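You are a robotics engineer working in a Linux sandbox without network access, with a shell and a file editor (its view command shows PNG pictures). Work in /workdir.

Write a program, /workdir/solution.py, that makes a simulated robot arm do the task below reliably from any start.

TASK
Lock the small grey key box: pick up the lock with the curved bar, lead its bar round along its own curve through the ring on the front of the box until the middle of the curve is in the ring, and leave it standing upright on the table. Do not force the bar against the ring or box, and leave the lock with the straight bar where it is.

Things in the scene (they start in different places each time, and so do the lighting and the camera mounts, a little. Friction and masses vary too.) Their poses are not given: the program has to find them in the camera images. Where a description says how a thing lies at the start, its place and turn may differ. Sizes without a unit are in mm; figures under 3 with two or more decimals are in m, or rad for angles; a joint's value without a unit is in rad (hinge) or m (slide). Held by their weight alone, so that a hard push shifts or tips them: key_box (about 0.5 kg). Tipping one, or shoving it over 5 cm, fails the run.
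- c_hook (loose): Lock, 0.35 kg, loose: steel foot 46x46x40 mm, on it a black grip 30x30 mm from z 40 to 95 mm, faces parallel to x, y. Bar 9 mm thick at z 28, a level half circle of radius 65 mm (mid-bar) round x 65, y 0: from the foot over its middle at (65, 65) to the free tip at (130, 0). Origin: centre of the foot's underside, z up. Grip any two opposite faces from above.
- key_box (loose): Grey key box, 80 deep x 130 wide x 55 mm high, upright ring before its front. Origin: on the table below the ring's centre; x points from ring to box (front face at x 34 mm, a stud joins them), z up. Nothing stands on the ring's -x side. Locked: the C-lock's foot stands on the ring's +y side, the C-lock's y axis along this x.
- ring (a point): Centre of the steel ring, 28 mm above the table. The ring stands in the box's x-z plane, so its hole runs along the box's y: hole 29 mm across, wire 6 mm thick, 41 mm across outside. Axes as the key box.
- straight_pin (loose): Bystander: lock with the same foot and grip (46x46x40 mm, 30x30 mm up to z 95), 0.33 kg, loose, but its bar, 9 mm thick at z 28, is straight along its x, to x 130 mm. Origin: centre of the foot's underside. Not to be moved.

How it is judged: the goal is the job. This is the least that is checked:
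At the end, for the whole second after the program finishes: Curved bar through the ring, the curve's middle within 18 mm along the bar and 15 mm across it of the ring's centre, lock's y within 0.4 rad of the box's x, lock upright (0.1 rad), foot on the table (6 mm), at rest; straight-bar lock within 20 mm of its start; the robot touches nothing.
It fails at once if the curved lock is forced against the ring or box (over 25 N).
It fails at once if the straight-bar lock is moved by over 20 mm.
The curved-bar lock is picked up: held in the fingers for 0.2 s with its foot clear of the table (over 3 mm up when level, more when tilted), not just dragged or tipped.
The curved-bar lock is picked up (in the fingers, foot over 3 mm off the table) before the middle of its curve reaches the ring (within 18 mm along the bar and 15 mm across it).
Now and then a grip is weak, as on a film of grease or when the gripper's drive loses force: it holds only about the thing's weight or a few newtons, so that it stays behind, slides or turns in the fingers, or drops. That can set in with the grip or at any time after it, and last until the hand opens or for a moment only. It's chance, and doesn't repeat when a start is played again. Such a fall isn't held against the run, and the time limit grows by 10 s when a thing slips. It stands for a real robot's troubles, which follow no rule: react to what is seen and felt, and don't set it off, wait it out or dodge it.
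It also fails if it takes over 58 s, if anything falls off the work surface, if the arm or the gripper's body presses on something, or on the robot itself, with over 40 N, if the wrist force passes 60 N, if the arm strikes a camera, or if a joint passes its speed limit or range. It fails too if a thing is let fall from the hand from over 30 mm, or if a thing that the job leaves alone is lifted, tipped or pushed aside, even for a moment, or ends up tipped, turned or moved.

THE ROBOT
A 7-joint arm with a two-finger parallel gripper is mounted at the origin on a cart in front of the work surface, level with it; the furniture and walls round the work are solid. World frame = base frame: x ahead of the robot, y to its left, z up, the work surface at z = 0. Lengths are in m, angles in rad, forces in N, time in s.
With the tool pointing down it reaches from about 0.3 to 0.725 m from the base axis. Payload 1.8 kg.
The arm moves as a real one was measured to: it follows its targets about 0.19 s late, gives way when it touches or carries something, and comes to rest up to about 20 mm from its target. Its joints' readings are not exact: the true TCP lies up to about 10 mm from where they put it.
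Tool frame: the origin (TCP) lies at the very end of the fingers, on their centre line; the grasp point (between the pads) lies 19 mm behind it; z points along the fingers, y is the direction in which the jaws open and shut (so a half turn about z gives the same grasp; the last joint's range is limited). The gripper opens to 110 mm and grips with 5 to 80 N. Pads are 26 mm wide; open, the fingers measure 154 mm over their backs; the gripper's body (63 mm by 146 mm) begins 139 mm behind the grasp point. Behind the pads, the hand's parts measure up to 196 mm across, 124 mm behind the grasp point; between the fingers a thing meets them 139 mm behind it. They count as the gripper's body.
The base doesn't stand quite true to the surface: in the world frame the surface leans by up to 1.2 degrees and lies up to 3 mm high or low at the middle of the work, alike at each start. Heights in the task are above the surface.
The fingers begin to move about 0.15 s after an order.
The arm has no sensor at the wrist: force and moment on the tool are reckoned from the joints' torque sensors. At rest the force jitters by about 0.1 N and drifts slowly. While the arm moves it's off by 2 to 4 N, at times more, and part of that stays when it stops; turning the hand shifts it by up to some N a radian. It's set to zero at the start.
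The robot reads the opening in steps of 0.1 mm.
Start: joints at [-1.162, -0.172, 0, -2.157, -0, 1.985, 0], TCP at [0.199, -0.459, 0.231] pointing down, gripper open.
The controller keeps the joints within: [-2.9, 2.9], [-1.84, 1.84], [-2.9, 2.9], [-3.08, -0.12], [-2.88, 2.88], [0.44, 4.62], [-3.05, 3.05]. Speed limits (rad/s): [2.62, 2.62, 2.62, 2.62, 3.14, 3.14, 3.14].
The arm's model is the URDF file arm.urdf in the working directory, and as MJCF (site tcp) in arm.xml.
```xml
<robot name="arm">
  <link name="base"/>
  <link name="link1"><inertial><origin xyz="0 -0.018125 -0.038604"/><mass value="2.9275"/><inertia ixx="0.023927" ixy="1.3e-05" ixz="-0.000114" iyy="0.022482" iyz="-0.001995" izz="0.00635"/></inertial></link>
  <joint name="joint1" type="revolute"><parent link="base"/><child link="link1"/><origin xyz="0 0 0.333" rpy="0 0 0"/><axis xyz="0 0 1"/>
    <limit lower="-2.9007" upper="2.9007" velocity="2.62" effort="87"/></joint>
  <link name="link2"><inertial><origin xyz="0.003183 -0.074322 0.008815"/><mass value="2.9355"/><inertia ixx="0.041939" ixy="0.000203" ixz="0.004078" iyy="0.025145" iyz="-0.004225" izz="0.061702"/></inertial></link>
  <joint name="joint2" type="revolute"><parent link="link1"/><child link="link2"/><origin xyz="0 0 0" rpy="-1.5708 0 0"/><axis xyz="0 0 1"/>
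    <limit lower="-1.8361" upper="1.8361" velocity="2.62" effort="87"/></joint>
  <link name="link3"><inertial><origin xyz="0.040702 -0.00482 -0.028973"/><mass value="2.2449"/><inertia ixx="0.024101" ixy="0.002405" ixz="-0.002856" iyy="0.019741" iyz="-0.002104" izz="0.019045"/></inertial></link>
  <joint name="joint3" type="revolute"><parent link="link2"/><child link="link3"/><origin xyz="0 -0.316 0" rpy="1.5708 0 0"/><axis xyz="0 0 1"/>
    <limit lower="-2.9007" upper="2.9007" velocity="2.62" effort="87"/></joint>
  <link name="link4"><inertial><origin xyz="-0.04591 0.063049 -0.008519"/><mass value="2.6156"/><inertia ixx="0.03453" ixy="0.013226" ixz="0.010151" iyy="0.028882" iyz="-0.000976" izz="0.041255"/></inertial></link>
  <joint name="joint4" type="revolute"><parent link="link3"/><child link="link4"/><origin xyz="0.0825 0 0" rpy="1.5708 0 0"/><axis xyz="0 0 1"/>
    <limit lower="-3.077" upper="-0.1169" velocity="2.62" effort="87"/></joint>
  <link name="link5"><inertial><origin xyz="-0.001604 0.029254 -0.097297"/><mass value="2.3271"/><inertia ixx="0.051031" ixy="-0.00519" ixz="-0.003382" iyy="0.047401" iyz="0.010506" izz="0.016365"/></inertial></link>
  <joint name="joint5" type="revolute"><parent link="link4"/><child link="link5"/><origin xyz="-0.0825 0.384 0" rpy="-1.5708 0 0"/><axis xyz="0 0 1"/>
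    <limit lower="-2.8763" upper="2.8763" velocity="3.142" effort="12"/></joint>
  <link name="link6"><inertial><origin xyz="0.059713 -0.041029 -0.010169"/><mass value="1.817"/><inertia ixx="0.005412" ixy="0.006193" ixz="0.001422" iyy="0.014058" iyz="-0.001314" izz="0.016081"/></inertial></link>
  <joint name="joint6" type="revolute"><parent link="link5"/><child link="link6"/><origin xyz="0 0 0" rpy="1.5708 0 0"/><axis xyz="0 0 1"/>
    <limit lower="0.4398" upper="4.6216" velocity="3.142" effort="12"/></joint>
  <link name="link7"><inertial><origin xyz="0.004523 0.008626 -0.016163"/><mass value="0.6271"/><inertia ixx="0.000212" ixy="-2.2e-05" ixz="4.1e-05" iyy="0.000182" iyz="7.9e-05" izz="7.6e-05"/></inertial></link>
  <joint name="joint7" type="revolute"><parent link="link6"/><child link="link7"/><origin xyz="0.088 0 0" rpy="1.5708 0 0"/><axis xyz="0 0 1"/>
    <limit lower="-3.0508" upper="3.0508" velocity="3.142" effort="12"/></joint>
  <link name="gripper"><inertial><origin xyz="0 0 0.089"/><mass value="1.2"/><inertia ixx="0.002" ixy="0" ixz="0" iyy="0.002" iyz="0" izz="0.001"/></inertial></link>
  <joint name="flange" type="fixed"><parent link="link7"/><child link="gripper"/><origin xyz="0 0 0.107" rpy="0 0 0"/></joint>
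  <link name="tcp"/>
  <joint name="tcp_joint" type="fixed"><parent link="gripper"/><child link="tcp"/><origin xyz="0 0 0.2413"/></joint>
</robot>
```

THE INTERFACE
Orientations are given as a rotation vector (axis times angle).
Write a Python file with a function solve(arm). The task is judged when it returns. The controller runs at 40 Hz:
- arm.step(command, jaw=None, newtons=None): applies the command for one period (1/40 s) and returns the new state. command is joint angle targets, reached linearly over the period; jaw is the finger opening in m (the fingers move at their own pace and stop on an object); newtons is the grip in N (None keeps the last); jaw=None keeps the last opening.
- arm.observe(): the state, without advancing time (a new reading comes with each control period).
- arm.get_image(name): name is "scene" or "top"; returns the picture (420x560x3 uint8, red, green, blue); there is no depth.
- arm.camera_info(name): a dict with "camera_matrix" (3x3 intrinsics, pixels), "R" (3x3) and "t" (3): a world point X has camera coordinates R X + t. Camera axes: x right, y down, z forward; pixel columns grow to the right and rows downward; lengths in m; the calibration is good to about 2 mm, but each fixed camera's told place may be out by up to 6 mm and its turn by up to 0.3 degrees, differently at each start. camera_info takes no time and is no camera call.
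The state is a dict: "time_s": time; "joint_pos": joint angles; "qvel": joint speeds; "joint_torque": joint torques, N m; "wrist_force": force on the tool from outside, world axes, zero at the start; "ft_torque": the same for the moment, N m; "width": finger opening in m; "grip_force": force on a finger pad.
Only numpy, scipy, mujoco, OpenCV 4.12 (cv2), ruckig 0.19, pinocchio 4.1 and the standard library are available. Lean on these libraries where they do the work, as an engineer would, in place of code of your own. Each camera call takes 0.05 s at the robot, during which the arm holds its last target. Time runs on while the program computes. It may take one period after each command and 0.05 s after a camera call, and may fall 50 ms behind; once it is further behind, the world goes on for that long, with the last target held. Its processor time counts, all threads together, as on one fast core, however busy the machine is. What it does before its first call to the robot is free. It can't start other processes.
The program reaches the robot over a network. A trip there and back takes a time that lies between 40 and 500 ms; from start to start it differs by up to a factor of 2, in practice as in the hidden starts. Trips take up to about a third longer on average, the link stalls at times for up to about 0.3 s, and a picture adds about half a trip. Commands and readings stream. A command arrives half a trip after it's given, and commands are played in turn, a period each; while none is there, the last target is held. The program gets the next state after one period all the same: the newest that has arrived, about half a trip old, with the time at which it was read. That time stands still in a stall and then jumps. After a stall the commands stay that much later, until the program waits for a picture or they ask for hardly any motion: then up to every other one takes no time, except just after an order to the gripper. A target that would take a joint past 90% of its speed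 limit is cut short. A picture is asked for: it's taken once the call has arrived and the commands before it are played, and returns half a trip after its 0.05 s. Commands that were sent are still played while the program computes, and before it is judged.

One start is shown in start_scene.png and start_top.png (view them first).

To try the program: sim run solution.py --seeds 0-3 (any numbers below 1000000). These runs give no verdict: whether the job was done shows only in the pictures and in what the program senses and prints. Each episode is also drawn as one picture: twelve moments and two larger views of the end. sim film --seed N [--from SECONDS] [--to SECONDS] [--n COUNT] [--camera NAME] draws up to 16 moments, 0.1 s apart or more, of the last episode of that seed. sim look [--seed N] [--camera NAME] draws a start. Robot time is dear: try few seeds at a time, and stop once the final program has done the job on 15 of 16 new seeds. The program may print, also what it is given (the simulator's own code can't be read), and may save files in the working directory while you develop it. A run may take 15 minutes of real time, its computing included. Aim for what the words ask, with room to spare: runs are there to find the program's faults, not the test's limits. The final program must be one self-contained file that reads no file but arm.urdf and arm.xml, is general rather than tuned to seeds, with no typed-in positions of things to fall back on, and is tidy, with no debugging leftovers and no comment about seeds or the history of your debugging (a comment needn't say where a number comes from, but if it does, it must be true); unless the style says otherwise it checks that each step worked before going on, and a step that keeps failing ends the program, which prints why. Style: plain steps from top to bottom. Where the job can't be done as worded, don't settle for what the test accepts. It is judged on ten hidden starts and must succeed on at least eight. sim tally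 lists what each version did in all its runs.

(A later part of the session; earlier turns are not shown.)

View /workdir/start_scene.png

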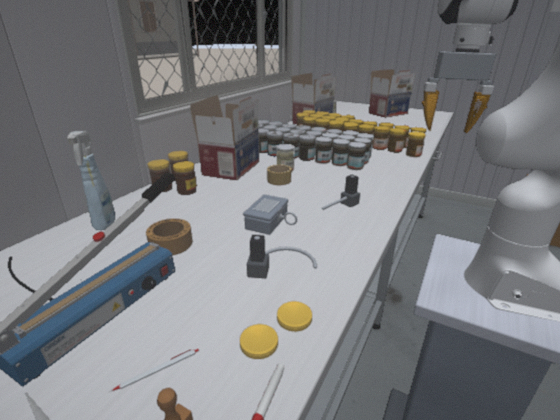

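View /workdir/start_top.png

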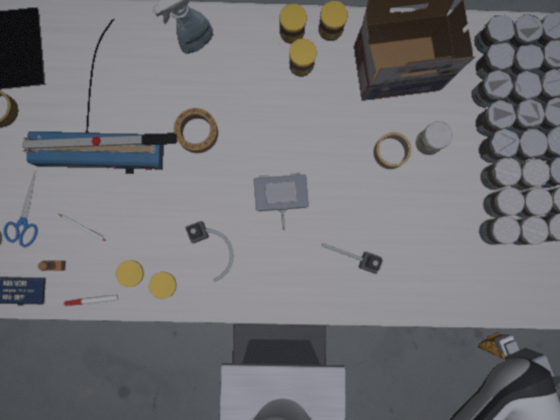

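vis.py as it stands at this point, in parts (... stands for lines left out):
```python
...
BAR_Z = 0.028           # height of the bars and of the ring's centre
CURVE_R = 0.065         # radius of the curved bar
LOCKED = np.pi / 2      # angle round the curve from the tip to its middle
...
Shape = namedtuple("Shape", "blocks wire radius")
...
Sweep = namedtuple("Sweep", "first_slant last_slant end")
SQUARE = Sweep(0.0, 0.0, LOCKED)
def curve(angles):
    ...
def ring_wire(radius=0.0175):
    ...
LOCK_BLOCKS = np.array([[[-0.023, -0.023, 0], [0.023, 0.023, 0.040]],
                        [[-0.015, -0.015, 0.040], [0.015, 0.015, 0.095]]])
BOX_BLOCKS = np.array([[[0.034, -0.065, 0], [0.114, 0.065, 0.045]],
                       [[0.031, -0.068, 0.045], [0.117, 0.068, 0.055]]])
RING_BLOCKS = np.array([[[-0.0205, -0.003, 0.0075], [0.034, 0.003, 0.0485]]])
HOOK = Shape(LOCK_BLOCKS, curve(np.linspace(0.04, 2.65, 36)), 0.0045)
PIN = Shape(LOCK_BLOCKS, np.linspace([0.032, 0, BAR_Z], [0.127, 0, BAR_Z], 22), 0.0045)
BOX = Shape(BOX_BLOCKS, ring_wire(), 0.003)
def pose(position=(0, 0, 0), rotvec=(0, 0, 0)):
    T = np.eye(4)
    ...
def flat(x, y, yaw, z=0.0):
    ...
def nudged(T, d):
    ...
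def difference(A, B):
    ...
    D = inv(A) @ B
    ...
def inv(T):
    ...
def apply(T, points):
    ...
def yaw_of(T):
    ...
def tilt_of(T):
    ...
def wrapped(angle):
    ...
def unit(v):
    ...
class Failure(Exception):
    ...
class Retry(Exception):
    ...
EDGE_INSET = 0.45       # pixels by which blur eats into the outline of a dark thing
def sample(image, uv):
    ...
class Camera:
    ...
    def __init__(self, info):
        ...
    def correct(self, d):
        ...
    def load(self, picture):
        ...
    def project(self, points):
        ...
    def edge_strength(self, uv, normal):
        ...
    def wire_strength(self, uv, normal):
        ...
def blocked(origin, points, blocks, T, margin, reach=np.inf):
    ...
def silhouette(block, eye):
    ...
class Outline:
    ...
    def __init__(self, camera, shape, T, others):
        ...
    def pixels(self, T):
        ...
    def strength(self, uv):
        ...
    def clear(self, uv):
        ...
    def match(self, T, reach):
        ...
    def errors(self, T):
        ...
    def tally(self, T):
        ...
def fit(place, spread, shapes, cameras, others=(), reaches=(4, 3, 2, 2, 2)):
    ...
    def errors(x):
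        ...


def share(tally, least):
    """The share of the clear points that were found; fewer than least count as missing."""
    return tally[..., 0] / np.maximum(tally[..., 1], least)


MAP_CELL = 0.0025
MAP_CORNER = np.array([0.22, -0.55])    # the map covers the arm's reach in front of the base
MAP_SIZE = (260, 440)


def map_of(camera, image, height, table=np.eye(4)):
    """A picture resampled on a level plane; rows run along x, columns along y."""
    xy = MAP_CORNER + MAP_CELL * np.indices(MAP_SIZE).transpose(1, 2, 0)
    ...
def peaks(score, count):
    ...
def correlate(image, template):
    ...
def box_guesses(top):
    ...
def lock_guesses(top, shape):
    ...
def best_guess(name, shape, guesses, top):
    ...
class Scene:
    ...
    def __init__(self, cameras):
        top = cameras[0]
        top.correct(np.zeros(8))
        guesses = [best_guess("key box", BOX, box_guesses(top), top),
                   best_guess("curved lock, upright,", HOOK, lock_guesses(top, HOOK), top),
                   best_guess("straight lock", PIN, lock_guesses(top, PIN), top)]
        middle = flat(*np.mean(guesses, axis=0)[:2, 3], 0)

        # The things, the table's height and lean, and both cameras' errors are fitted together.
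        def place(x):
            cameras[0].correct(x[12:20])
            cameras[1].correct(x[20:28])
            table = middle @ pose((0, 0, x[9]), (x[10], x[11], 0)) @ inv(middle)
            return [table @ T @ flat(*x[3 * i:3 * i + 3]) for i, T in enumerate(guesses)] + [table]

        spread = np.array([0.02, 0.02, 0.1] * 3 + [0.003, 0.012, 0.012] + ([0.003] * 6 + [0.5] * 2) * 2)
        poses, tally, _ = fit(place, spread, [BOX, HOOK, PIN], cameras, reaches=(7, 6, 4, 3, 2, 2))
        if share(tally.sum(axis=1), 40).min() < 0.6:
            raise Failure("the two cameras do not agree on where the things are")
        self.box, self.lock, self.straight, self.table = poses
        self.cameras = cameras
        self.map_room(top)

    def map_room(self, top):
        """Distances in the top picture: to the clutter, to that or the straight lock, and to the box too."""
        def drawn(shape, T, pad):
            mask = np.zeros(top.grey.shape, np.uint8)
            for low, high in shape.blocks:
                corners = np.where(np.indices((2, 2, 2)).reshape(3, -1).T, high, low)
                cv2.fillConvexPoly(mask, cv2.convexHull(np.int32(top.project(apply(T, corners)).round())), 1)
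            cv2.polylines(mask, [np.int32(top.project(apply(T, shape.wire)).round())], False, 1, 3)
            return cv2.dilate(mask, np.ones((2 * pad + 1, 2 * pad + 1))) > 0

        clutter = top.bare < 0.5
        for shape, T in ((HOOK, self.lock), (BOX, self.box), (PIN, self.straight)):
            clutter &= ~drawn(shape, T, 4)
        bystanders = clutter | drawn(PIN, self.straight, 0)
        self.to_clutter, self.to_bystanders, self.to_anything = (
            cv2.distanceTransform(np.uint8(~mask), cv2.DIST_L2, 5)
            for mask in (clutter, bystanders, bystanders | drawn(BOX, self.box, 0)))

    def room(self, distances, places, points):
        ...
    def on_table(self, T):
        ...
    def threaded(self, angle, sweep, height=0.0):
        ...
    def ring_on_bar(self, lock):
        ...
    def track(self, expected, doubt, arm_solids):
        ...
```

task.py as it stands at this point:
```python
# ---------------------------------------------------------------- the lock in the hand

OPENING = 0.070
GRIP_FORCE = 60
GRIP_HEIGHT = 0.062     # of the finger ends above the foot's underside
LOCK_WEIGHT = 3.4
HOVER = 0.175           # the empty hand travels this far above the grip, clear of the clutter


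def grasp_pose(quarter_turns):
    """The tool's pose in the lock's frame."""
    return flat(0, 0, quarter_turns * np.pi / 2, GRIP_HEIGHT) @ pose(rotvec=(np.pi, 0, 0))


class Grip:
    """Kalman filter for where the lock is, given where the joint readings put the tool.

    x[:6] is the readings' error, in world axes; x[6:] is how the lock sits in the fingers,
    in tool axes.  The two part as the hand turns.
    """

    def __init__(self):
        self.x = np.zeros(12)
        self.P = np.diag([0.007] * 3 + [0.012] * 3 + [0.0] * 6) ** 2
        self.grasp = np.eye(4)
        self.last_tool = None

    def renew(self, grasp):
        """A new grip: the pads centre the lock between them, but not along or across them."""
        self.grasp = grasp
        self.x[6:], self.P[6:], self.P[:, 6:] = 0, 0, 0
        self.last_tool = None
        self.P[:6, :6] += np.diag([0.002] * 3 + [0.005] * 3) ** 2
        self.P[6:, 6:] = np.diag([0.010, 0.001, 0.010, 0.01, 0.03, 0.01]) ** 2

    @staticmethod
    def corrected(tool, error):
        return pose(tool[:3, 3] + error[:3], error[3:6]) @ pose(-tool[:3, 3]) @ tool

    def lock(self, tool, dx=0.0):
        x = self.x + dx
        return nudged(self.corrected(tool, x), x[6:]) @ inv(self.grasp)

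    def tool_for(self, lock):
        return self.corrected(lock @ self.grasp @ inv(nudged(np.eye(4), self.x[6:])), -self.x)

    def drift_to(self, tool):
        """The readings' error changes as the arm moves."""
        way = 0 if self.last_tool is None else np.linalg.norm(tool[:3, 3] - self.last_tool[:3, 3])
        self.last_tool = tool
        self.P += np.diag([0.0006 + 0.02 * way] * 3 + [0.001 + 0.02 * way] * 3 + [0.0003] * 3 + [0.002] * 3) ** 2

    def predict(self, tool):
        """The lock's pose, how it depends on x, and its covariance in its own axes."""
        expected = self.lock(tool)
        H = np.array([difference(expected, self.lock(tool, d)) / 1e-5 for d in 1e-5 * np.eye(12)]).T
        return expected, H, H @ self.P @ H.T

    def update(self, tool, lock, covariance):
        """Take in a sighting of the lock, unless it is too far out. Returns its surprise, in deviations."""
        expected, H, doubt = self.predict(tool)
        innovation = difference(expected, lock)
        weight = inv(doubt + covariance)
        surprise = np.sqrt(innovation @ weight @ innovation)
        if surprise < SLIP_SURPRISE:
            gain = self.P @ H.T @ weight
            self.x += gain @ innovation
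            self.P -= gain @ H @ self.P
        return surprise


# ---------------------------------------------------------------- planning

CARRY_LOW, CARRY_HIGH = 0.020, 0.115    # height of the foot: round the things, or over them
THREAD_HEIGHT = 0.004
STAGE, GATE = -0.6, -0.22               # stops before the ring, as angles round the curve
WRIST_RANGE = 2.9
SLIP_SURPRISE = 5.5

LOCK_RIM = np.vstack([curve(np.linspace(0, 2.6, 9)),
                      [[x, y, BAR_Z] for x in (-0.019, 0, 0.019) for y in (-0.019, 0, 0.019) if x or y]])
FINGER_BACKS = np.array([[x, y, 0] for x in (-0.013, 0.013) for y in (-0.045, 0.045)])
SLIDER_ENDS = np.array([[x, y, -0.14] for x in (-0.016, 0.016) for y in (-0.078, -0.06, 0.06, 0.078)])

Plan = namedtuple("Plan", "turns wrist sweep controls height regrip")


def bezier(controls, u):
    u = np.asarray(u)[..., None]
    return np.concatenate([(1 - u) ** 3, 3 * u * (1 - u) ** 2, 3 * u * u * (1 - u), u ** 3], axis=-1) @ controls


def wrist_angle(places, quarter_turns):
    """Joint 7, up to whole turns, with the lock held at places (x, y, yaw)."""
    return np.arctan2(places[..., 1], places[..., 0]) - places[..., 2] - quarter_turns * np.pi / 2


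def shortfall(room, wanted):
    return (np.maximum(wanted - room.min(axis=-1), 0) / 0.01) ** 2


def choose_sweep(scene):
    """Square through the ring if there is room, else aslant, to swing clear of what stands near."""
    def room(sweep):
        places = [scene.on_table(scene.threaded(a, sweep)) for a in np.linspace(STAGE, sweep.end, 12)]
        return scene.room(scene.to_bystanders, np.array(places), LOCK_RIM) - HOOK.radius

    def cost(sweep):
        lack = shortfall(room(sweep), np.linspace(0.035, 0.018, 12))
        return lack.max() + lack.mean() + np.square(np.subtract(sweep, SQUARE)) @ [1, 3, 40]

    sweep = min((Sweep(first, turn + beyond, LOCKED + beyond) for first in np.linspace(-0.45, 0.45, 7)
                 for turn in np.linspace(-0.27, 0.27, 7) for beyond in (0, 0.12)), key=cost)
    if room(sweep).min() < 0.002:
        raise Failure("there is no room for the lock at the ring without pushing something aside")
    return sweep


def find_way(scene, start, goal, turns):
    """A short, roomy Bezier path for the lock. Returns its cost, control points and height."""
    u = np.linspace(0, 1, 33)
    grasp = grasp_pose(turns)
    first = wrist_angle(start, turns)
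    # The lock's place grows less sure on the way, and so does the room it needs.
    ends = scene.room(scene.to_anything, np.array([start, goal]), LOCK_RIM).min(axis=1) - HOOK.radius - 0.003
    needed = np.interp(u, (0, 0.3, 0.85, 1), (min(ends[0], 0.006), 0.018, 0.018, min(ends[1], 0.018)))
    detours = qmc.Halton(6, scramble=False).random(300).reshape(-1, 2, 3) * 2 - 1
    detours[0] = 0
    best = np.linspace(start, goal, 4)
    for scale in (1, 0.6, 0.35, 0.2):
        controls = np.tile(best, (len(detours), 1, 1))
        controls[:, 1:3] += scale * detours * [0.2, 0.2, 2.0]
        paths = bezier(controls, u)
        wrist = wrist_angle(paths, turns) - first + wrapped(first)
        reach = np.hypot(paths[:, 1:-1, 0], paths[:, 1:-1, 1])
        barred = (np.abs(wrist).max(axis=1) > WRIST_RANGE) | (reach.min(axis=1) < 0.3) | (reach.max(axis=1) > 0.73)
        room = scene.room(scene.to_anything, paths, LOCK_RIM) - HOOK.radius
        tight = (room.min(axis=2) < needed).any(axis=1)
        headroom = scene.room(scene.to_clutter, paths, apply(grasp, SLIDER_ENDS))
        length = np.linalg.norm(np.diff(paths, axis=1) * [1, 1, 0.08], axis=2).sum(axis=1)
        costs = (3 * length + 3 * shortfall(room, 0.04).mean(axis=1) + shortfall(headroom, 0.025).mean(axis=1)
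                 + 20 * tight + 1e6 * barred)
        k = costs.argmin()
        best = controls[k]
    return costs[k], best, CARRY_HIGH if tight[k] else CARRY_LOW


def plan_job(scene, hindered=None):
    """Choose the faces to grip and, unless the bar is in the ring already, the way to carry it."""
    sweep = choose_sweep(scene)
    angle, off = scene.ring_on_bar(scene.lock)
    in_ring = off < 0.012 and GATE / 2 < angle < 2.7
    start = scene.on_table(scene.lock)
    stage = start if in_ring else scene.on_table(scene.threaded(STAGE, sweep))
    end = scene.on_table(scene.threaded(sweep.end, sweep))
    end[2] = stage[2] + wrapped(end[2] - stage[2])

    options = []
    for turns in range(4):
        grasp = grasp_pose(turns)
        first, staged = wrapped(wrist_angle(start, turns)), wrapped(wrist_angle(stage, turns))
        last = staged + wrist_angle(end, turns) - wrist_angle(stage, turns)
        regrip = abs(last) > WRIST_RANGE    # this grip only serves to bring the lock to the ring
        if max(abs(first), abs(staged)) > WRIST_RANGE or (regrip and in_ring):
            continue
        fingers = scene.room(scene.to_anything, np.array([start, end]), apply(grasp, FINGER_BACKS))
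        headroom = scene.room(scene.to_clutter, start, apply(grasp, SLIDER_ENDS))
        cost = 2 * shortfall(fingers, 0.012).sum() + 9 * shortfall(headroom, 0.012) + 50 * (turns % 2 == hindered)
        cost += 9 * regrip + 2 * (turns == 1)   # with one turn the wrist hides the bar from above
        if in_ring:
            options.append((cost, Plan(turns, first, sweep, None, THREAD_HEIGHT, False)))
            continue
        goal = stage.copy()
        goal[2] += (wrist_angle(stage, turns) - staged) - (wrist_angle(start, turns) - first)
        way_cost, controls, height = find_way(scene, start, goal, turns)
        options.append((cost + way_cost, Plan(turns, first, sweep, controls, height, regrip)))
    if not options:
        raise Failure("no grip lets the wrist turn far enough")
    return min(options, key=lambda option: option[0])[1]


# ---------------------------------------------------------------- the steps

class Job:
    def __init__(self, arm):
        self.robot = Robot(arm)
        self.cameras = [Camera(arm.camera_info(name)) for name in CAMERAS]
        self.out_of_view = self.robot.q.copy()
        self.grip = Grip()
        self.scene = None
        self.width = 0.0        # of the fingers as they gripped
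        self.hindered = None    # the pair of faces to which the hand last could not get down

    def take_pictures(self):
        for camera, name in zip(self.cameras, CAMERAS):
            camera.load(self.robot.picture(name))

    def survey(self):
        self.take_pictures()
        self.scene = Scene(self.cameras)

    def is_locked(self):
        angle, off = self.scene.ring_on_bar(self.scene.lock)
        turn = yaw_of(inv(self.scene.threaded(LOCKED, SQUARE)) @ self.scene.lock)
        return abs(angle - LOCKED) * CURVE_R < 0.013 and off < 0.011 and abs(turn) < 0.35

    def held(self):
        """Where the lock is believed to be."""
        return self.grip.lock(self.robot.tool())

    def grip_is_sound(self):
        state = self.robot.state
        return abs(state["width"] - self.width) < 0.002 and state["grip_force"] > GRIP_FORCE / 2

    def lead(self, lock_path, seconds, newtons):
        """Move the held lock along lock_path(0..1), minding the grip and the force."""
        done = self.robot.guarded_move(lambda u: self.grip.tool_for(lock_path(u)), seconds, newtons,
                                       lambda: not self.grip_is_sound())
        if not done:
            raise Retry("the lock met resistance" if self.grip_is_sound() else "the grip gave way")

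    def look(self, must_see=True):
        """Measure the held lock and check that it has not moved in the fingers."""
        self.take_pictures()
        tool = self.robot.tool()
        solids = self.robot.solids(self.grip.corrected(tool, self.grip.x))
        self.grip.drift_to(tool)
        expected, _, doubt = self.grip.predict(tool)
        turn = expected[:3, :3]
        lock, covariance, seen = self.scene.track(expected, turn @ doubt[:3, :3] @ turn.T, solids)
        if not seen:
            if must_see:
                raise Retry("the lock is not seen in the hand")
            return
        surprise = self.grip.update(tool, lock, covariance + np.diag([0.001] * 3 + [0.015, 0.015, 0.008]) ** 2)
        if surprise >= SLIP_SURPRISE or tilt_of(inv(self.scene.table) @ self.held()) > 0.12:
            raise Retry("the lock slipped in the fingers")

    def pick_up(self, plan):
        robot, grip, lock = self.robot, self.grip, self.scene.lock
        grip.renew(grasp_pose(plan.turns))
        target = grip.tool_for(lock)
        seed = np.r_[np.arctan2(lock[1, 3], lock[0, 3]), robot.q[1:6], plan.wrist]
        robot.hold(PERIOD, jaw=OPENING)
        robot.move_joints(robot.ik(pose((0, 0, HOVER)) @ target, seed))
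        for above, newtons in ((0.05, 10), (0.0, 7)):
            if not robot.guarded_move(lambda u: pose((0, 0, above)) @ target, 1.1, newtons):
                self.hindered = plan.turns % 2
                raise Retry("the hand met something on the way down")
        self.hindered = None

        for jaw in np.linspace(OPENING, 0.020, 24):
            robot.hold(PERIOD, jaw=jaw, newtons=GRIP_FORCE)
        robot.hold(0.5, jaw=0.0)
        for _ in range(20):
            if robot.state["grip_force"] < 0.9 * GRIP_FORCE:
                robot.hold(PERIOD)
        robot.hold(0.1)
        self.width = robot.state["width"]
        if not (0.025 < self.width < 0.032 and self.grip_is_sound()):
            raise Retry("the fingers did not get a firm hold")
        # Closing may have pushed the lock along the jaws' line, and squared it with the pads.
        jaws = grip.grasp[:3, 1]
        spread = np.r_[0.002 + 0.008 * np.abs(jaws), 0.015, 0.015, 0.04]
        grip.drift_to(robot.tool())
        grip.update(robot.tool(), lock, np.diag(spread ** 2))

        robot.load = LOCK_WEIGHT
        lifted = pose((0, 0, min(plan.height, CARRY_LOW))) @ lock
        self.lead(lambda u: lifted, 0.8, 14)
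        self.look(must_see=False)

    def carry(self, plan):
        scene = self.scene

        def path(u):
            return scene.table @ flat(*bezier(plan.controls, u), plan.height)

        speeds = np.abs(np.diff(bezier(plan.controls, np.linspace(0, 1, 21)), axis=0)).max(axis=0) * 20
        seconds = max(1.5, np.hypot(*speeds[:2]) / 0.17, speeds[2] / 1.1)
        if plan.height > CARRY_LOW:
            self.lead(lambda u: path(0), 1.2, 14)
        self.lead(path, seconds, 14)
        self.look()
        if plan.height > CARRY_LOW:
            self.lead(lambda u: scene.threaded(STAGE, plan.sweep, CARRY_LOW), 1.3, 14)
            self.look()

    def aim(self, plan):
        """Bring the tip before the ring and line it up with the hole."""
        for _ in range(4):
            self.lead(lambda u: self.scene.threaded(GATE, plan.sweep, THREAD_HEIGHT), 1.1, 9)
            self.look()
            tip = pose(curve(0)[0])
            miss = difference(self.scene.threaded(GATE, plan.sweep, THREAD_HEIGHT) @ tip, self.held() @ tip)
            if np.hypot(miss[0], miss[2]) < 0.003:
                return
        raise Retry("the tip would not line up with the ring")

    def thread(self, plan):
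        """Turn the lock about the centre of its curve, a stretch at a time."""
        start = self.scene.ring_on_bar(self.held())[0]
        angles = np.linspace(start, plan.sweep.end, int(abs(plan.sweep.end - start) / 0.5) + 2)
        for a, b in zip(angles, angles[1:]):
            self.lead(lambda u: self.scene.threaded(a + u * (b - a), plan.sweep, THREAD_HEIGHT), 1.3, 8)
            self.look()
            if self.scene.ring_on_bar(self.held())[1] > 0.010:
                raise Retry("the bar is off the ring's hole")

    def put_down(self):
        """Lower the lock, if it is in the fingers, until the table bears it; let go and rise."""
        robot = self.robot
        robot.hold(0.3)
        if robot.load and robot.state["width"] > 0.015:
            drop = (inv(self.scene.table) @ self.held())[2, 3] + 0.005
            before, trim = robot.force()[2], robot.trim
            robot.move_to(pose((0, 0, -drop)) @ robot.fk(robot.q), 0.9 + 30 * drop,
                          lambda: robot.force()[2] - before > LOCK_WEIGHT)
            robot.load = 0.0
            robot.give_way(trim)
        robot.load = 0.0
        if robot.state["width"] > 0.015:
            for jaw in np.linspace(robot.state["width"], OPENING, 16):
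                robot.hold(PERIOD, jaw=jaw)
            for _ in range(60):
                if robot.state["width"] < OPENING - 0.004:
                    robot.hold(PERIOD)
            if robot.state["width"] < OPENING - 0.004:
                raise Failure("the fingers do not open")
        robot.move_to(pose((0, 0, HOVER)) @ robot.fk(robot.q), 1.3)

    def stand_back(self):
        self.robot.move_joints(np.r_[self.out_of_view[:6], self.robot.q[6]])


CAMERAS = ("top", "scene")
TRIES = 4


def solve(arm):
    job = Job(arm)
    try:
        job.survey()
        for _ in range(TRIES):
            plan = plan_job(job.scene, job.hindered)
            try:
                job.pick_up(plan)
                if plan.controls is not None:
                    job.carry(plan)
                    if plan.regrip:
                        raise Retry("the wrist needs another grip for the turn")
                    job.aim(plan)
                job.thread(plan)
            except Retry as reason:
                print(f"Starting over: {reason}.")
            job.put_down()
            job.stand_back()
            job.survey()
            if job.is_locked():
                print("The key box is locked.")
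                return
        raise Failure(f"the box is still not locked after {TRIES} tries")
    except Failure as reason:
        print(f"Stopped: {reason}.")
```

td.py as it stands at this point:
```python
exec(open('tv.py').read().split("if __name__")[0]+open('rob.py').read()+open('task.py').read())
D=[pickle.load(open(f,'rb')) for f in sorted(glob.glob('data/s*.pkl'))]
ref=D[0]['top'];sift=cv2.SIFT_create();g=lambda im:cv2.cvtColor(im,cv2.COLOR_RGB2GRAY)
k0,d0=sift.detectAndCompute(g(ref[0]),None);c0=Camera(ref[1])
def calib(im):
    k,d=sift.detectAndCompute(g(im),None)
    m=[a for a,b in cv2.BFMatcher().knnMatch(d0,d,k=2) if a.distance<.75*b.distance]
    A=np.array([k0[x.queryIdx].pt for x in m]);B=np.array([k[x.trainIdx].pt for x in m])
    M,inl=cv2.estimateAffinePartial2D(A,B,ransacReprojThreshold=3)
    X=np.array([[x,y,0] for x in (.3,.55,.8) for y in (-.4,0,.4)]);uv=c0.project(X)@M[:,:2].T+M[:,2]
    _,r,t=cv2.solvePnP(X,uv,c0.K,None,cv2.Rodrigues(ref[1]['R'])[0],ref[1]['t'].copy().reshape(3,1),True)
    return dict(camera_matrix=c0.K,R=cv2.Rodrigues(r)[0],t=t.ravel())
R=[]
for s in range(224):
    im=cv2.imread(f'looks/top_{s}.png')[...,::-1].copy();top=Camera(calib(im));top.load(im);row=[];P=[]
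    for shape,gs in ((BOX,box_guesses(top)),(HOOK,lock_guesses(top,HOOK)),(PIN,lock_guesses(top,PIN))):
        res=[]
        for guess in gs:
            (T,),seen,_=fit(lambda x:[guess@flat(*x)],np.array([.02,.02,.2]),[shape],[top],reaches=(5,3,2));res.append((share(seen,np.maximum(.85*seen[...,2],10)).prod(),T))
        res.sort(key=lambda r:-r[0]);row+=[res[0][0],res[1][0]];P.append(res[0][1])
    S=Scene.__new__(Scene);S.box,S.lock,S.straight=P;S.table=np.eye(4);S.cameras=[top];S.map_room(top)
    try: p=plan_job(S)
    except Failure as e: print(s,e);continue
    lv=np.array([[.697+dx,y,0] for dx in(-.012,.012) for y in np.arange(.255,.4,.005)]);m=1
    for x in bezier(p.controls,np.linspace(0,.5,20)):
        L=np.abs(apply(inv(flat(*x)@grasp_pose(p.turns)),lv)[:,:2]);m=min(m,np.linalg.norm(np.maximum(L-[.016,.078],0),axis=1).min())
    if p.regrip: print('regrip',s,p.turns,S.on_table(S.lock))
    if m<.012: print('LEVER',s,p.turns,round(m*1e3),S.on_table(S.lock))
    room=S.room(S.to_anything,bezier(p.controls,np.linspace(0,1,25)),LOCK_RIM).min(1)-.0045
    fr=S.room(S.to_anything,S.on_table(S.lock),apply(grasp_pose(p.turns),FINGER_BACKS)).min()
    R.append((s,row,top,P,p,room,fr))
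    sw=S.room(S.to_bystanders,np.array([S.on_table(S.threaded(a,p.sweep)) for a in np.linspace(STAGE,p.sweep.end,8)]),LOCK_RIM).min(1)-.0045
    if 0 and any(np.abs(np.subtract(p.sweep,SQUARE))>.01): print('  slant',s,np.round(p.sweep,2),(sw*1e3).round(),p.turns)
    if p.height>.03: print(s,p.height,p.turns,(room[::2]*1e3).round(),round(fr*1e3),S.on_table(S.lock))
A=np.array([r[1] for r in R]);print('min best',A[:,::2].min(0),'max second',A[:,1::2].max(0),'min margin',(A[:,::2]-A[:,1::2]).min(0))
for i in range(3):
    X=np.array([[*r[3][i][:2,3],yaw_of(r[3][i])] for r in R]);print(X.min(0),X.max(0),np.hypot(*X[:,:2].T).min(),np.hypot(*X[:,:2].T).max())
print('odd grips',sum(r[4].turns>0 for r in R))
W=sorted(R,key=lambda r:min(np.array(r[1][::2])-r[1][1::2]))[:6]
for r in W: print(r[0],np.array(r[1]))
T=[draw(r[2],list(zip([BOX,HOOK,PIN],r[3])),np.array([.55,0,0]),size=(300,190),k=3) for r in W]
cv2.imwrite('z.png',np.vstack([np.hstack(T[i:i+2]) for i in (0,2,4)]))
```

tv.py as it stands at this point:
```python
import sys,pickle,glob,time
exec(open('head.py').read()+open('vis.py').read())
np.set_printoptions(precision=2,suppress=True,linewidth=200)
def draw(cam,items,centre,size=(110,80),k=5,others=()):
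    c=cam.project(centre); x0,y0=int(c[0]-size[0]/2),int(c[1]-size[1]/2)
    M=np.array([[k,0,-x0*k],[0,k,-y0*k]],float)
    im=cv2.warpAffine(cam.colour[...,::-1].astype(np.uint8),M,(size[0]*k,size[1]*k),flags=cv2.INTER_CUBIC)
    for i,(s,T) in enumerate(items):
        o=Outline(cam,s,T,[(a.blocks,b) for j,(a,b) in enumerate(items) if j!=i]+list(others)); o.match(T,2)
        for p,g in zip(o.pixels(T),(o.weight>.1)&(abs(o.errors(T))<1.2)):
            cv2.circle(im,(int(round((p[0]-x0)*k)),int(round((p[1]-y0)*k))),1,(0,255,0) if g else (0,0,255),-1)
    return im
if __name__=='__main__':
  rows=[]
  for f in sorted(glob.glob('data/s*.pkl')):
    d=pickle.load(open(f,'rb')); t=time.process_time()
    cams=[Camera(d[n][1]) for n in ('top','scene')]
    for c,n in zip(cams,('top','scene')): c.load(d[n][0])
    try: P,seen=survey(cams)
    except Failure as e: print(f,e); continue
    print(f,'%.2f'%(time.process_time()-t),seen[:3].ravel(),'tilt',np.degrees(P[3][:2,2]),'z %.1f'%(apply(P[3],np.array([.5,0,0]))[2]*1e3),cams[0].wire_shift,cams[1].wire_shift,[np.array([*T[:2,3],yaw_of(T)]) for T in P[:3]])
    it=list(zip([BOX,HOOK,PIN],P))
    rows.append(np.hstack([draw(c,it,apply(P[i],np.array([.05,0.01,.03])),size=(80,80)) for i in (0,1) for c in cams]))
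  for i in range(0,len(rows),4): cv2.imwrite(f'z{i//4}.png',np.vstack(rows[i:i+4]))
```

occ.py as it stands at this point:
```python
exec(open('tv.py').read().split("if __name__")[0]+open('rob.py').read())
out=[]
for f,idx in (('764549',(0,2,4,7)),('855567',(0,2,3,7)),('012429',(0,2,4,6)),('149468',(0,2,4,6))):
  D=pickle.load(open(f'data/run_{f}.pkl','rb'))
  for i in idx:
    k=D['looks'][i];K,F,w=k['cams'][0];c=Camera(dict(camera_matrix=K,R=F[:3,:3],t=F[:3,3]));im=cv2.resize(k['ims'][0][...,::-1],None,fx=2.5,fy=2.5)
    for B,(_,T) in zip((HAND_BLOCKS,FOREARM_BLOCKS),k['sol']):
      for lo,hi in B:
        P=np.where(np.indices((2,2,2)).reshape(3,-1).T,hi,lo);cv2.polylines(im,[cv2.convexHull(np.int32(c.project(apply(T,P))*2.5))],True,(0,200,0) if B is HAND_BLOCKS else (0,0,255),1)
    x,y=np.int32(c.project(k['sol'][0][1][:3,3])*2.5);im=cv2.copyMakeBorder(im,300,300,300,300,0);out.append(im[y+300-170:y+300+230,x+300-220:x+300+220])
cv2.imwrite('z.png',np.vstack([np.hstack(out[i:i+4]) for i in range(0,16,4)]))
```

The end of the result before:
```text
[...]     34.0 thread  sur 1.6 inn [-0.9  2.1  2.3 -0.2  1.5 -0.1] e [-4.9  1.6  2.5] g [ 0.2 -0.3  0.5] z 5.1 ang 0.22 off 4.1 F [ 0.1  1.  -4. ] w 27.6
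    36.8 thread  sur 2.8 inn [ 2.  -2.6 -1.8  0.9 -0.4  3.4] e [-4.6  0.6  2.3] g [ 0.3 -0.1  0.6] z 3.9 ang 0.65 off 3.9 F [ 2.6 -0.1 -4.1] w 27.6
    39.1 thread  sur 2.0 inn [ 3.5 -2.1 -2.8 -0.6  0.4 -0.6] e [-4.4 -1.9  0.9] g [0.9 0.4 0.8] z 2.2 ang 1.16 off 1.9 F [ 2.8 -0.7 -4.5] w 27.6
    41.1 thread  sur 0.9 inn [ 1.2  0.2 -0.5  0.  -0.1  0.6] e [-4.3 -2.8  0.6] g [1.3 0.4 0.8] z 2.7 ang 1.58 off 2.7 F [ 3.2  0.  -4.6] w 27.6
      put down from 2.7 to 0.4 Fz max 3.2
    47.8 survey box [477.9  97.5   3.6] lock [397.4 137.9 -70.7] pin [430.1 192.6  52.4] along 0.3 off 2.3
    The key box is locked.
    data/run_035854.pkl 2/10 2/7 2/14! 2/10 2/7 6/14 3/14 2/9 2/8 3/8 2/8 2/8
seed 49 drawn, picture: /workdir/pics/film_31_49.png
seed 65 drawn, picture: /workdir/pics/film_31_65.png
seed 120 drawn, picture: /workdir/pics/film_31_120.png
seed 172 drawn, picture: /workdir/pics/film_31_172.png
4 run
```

```bash
cd /workdir; python - <<'E'
def sub(s,a,b):
    assert a in s,a
    return s.replace(a,b)
s=open('vis.py').read()
s=sub(s,"self.map_room(top)","self.map_room(*cameras)")
s=sub(s,'''    def map_room(self, top):
        """Distances in the top picture: to the clutter, to that or the straight lock, and to the box too."""''','''    def map_room(self, top, side):
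        """Distances in the top picture: to tall clutter, to all bystanders, and to these or the box."""''')
s=sub(s,"""        self.to_clutter, self.to_bystanders""","""
        # Clutter reaches up to the hand where both cameras see the same colour at that level.
        corners = apply(self.table, np.array([[x, y, HAND_LEVEL] for x in (0.4, 0.8) for y in (-0.3, 0.3)]))
        warp = cv2.getPerspectiveTransform(np.float32(side.project(corners)), np.float32(top.project(corners)))
        from_side = cv2.warpPerspective(side.colour / side.table_colour, warp, top.grey.shape[::-1])
        alike = np.abs(cv2.blur(from_side - top.colour / top.table_colour, (3, 3))).max(axis=2) < 0.15
        tall = cv2.morphologyEx(np.uint8(clutter & alike), cv2.MORPH_OPEN, np.ones((4, 4)))
        tall = clutter & (cv2.dilate(tall, np.ones((9, 9))) > 0)

        self.to_tall, self.to_bystanders""").replace("for mask in (clutter, bystanders","for mask in (tall, bystanders")
s=sub(s,"MAP_CELL = 0.0025\n","HAND_LEVEL = 0.2        # where the hand widens when it grips a lock\nMAP_CELL = 0.0025\n")
open('vis.py','w').write(s)
s=open('task.py').read()
s=s.replace("to_clutter","to_tall")
s=sub(s,"9 * shortfall(headroom, 0.012)","15 * shortfall(headroom, 0.018)").replace("+ shortfall(headroom, 0.025).mean","+ 3 * shortfall(headroom, 0.04).mean")
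s=sub(s,"""        for above, newtons in ((0.05, 10), (0.0, 7)):
            if not robot.guarded_move(lambda u: pose((0, 0, above)) @ target, 1.1, newtons):
                self.hindered = plan.turns % 2
                raise Retry("the hand met something on the way down")
""","""        if not robot.guarded_move(lambda u: pose((0, 0, HOVER * (1 - u) ** 1.5)) @ target, 2.1, 7):
            self.hindered = plan.turns % 2
            raise Retry("the hand met something on the way down")
""")
a=s.index("        def path(u):");b=s.index("        if plan.height > CARRY_LOW:\n            self.lead(lambda u: path(0)")
s=s[:a]+'''        knots = np.linspace(0, 1, 101)
        steps = np.diff(bezier(plan.controls, knots), axis=0) / CARRY_SPEED
        times = np.r_[0, np.cumsum(np.hypot(np.linalg.norm(steps, axis=1), 0.008))]

        def path(u):
            return scene.table @ flat(*bezier(plan.controls, np.interp(u * times[-1], times, knots)), plan.height)

'''+s[b:]
s=sub(s,"self.lead(path, seconds, 14)","self.lead(path, times[-1], 10)")
s=sub(s,"THREAD_HEIGHT = 0.004\n","CARRY_SPEED = (0.16, 0.16, 1.1)         # on average, along x and y and round z\nTHREAD_HEIGHT = 0.004\n")
open('task.py','w').write(s)
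s=open('td.py').read().replace("S.map_room(top)","S.map_room(top,top);S.to_tall[:]=99");open('td.py','w').write(s)
E
cat > tt.py <<'E'
exec(open('tv.py').read().split("if __name__")[0]+open('rob.py').read()+open('task.py').read())
X=[]
for f in sorted(glob.glob('data/s*.pkl')):
    d=pickle.load(open(f,'rb'));X.append((f,[d[n][0] for n in('top','scene')],[d[n][1] for n in('top','scene')]))
for f in ('932907','998554','855567','319119','035854','235658','112346','279563'):
    X.append((f,*pickle.load(open(f'data/run_{f}.pkl','rb'))['surveys'][0]))
T=[]
for f,ims,infos in X:
    cams=[Camera(i) for i in infos]
    for c,i in zip(cams,ims): c.load(i)
    S=Scene(cams)
    try: p=plan_job(S)
    except Failure: p=None
    if p:
        st=np.diff(bezier(p.controls,np.linspace(0,1,101)),axis=0)/CARRY_SPEED
        print(f,p.turns,p.regrip,p.height,'%.1f s'%np.hypot(np.linalg.norm(st,axis=1),.008).sum(),S.on_table(S.lock),'%.0f'%(1e3*S.room(S.to_tall,np.array([.697,.265,0]),np.array([[0,0,.2]]))[0]))
    im=ims[0][...,::-1].copy();im[S.to_tall==0]=(0,0,255);T.append(im[70:330,100:480])
cv2.imwrite('z.png',np.vstack([np.hstack(T[i:i+4]) for i in range(0,24,4)]))
E
OMP_NUM_THREADS=1 python tt.py
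```

View /workdir/z.png

```text
data/s0.pkl 0 False 0.02 3.3 s [ 0.4  -0.22 -1.48] 0
data/s1.pkl 0 False 0.02 2.2 s [ 0.52 -0.18 -0.36] 81
data/s11.pkl 0 False 0.02 2.4 s [0.56 0.27 2.21] 0
data/s13.pkl 0 False 0.02 2.7 s [ 0.58 -0.36  1.94] 75
data/s14.pkl 0 False 0.02 2.9 s [0.52 0.24 1.84] 43
data/s15.pkl 0 False 0.02 1.8 s [0.43 0.16 0.59] 139
data/s17.pkl 1 False 0.02 4.4 s [ 0.52  0.36 -2.37] 75
data/s2.pkl 0 False 0.02 2.8 s [ 0.36 -0.29  0.09] 0
data/s20.pkl 0 False 0.02 2.0 s [ 0.48  0.16 -0.2 ] 0
data/s23.pkl 0 False 0.02 1.6 s [ 0.51 -0.26  1.19] 82
data/s3.pkl 0 False 0.02 1.9 s [ 0.48 -0.28  1.52] 0
data/s4.pkl 0 False 0.02 3.1 s [ 0.62 -0.07 -1.53] 81
data/s5.pkl 0 False 0.02 1.9 s [0.46 0.21 1.29] 0
data/s6.pkl 0 False 0.02 2.8 s [0.48 0.2  2.61] 34
data/s7.pkl 0 False 0.02 2.0 s [ 0.64 -0.2   1.86] 80
data/s9.pkl 0 False 0.02 2.8 s [0.59 0.25 2.67] 0
932907 2 True 0.02 3.5 s [ 0.63  0.26 -2.76] 0
998554 0 False 0.02 3.1 s [0.62 0.27 2.67] 76
855567 1 False 0.02 4.8 s [ 0.63  0.21 -3.06] 0
319119 2 True 0.02 3.0 s [ 0.61 -0.32  2.46] 0
035854 1 False 0.02 5.5 s [ 0.4  -0.34  2.61] 0
235658 0 False 0.02 3.4 s [ 0.53  0.24 -2.1 ] 0
279563 0 False 0.02 3.1 s [0.62 0.27 2.67] 76
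```

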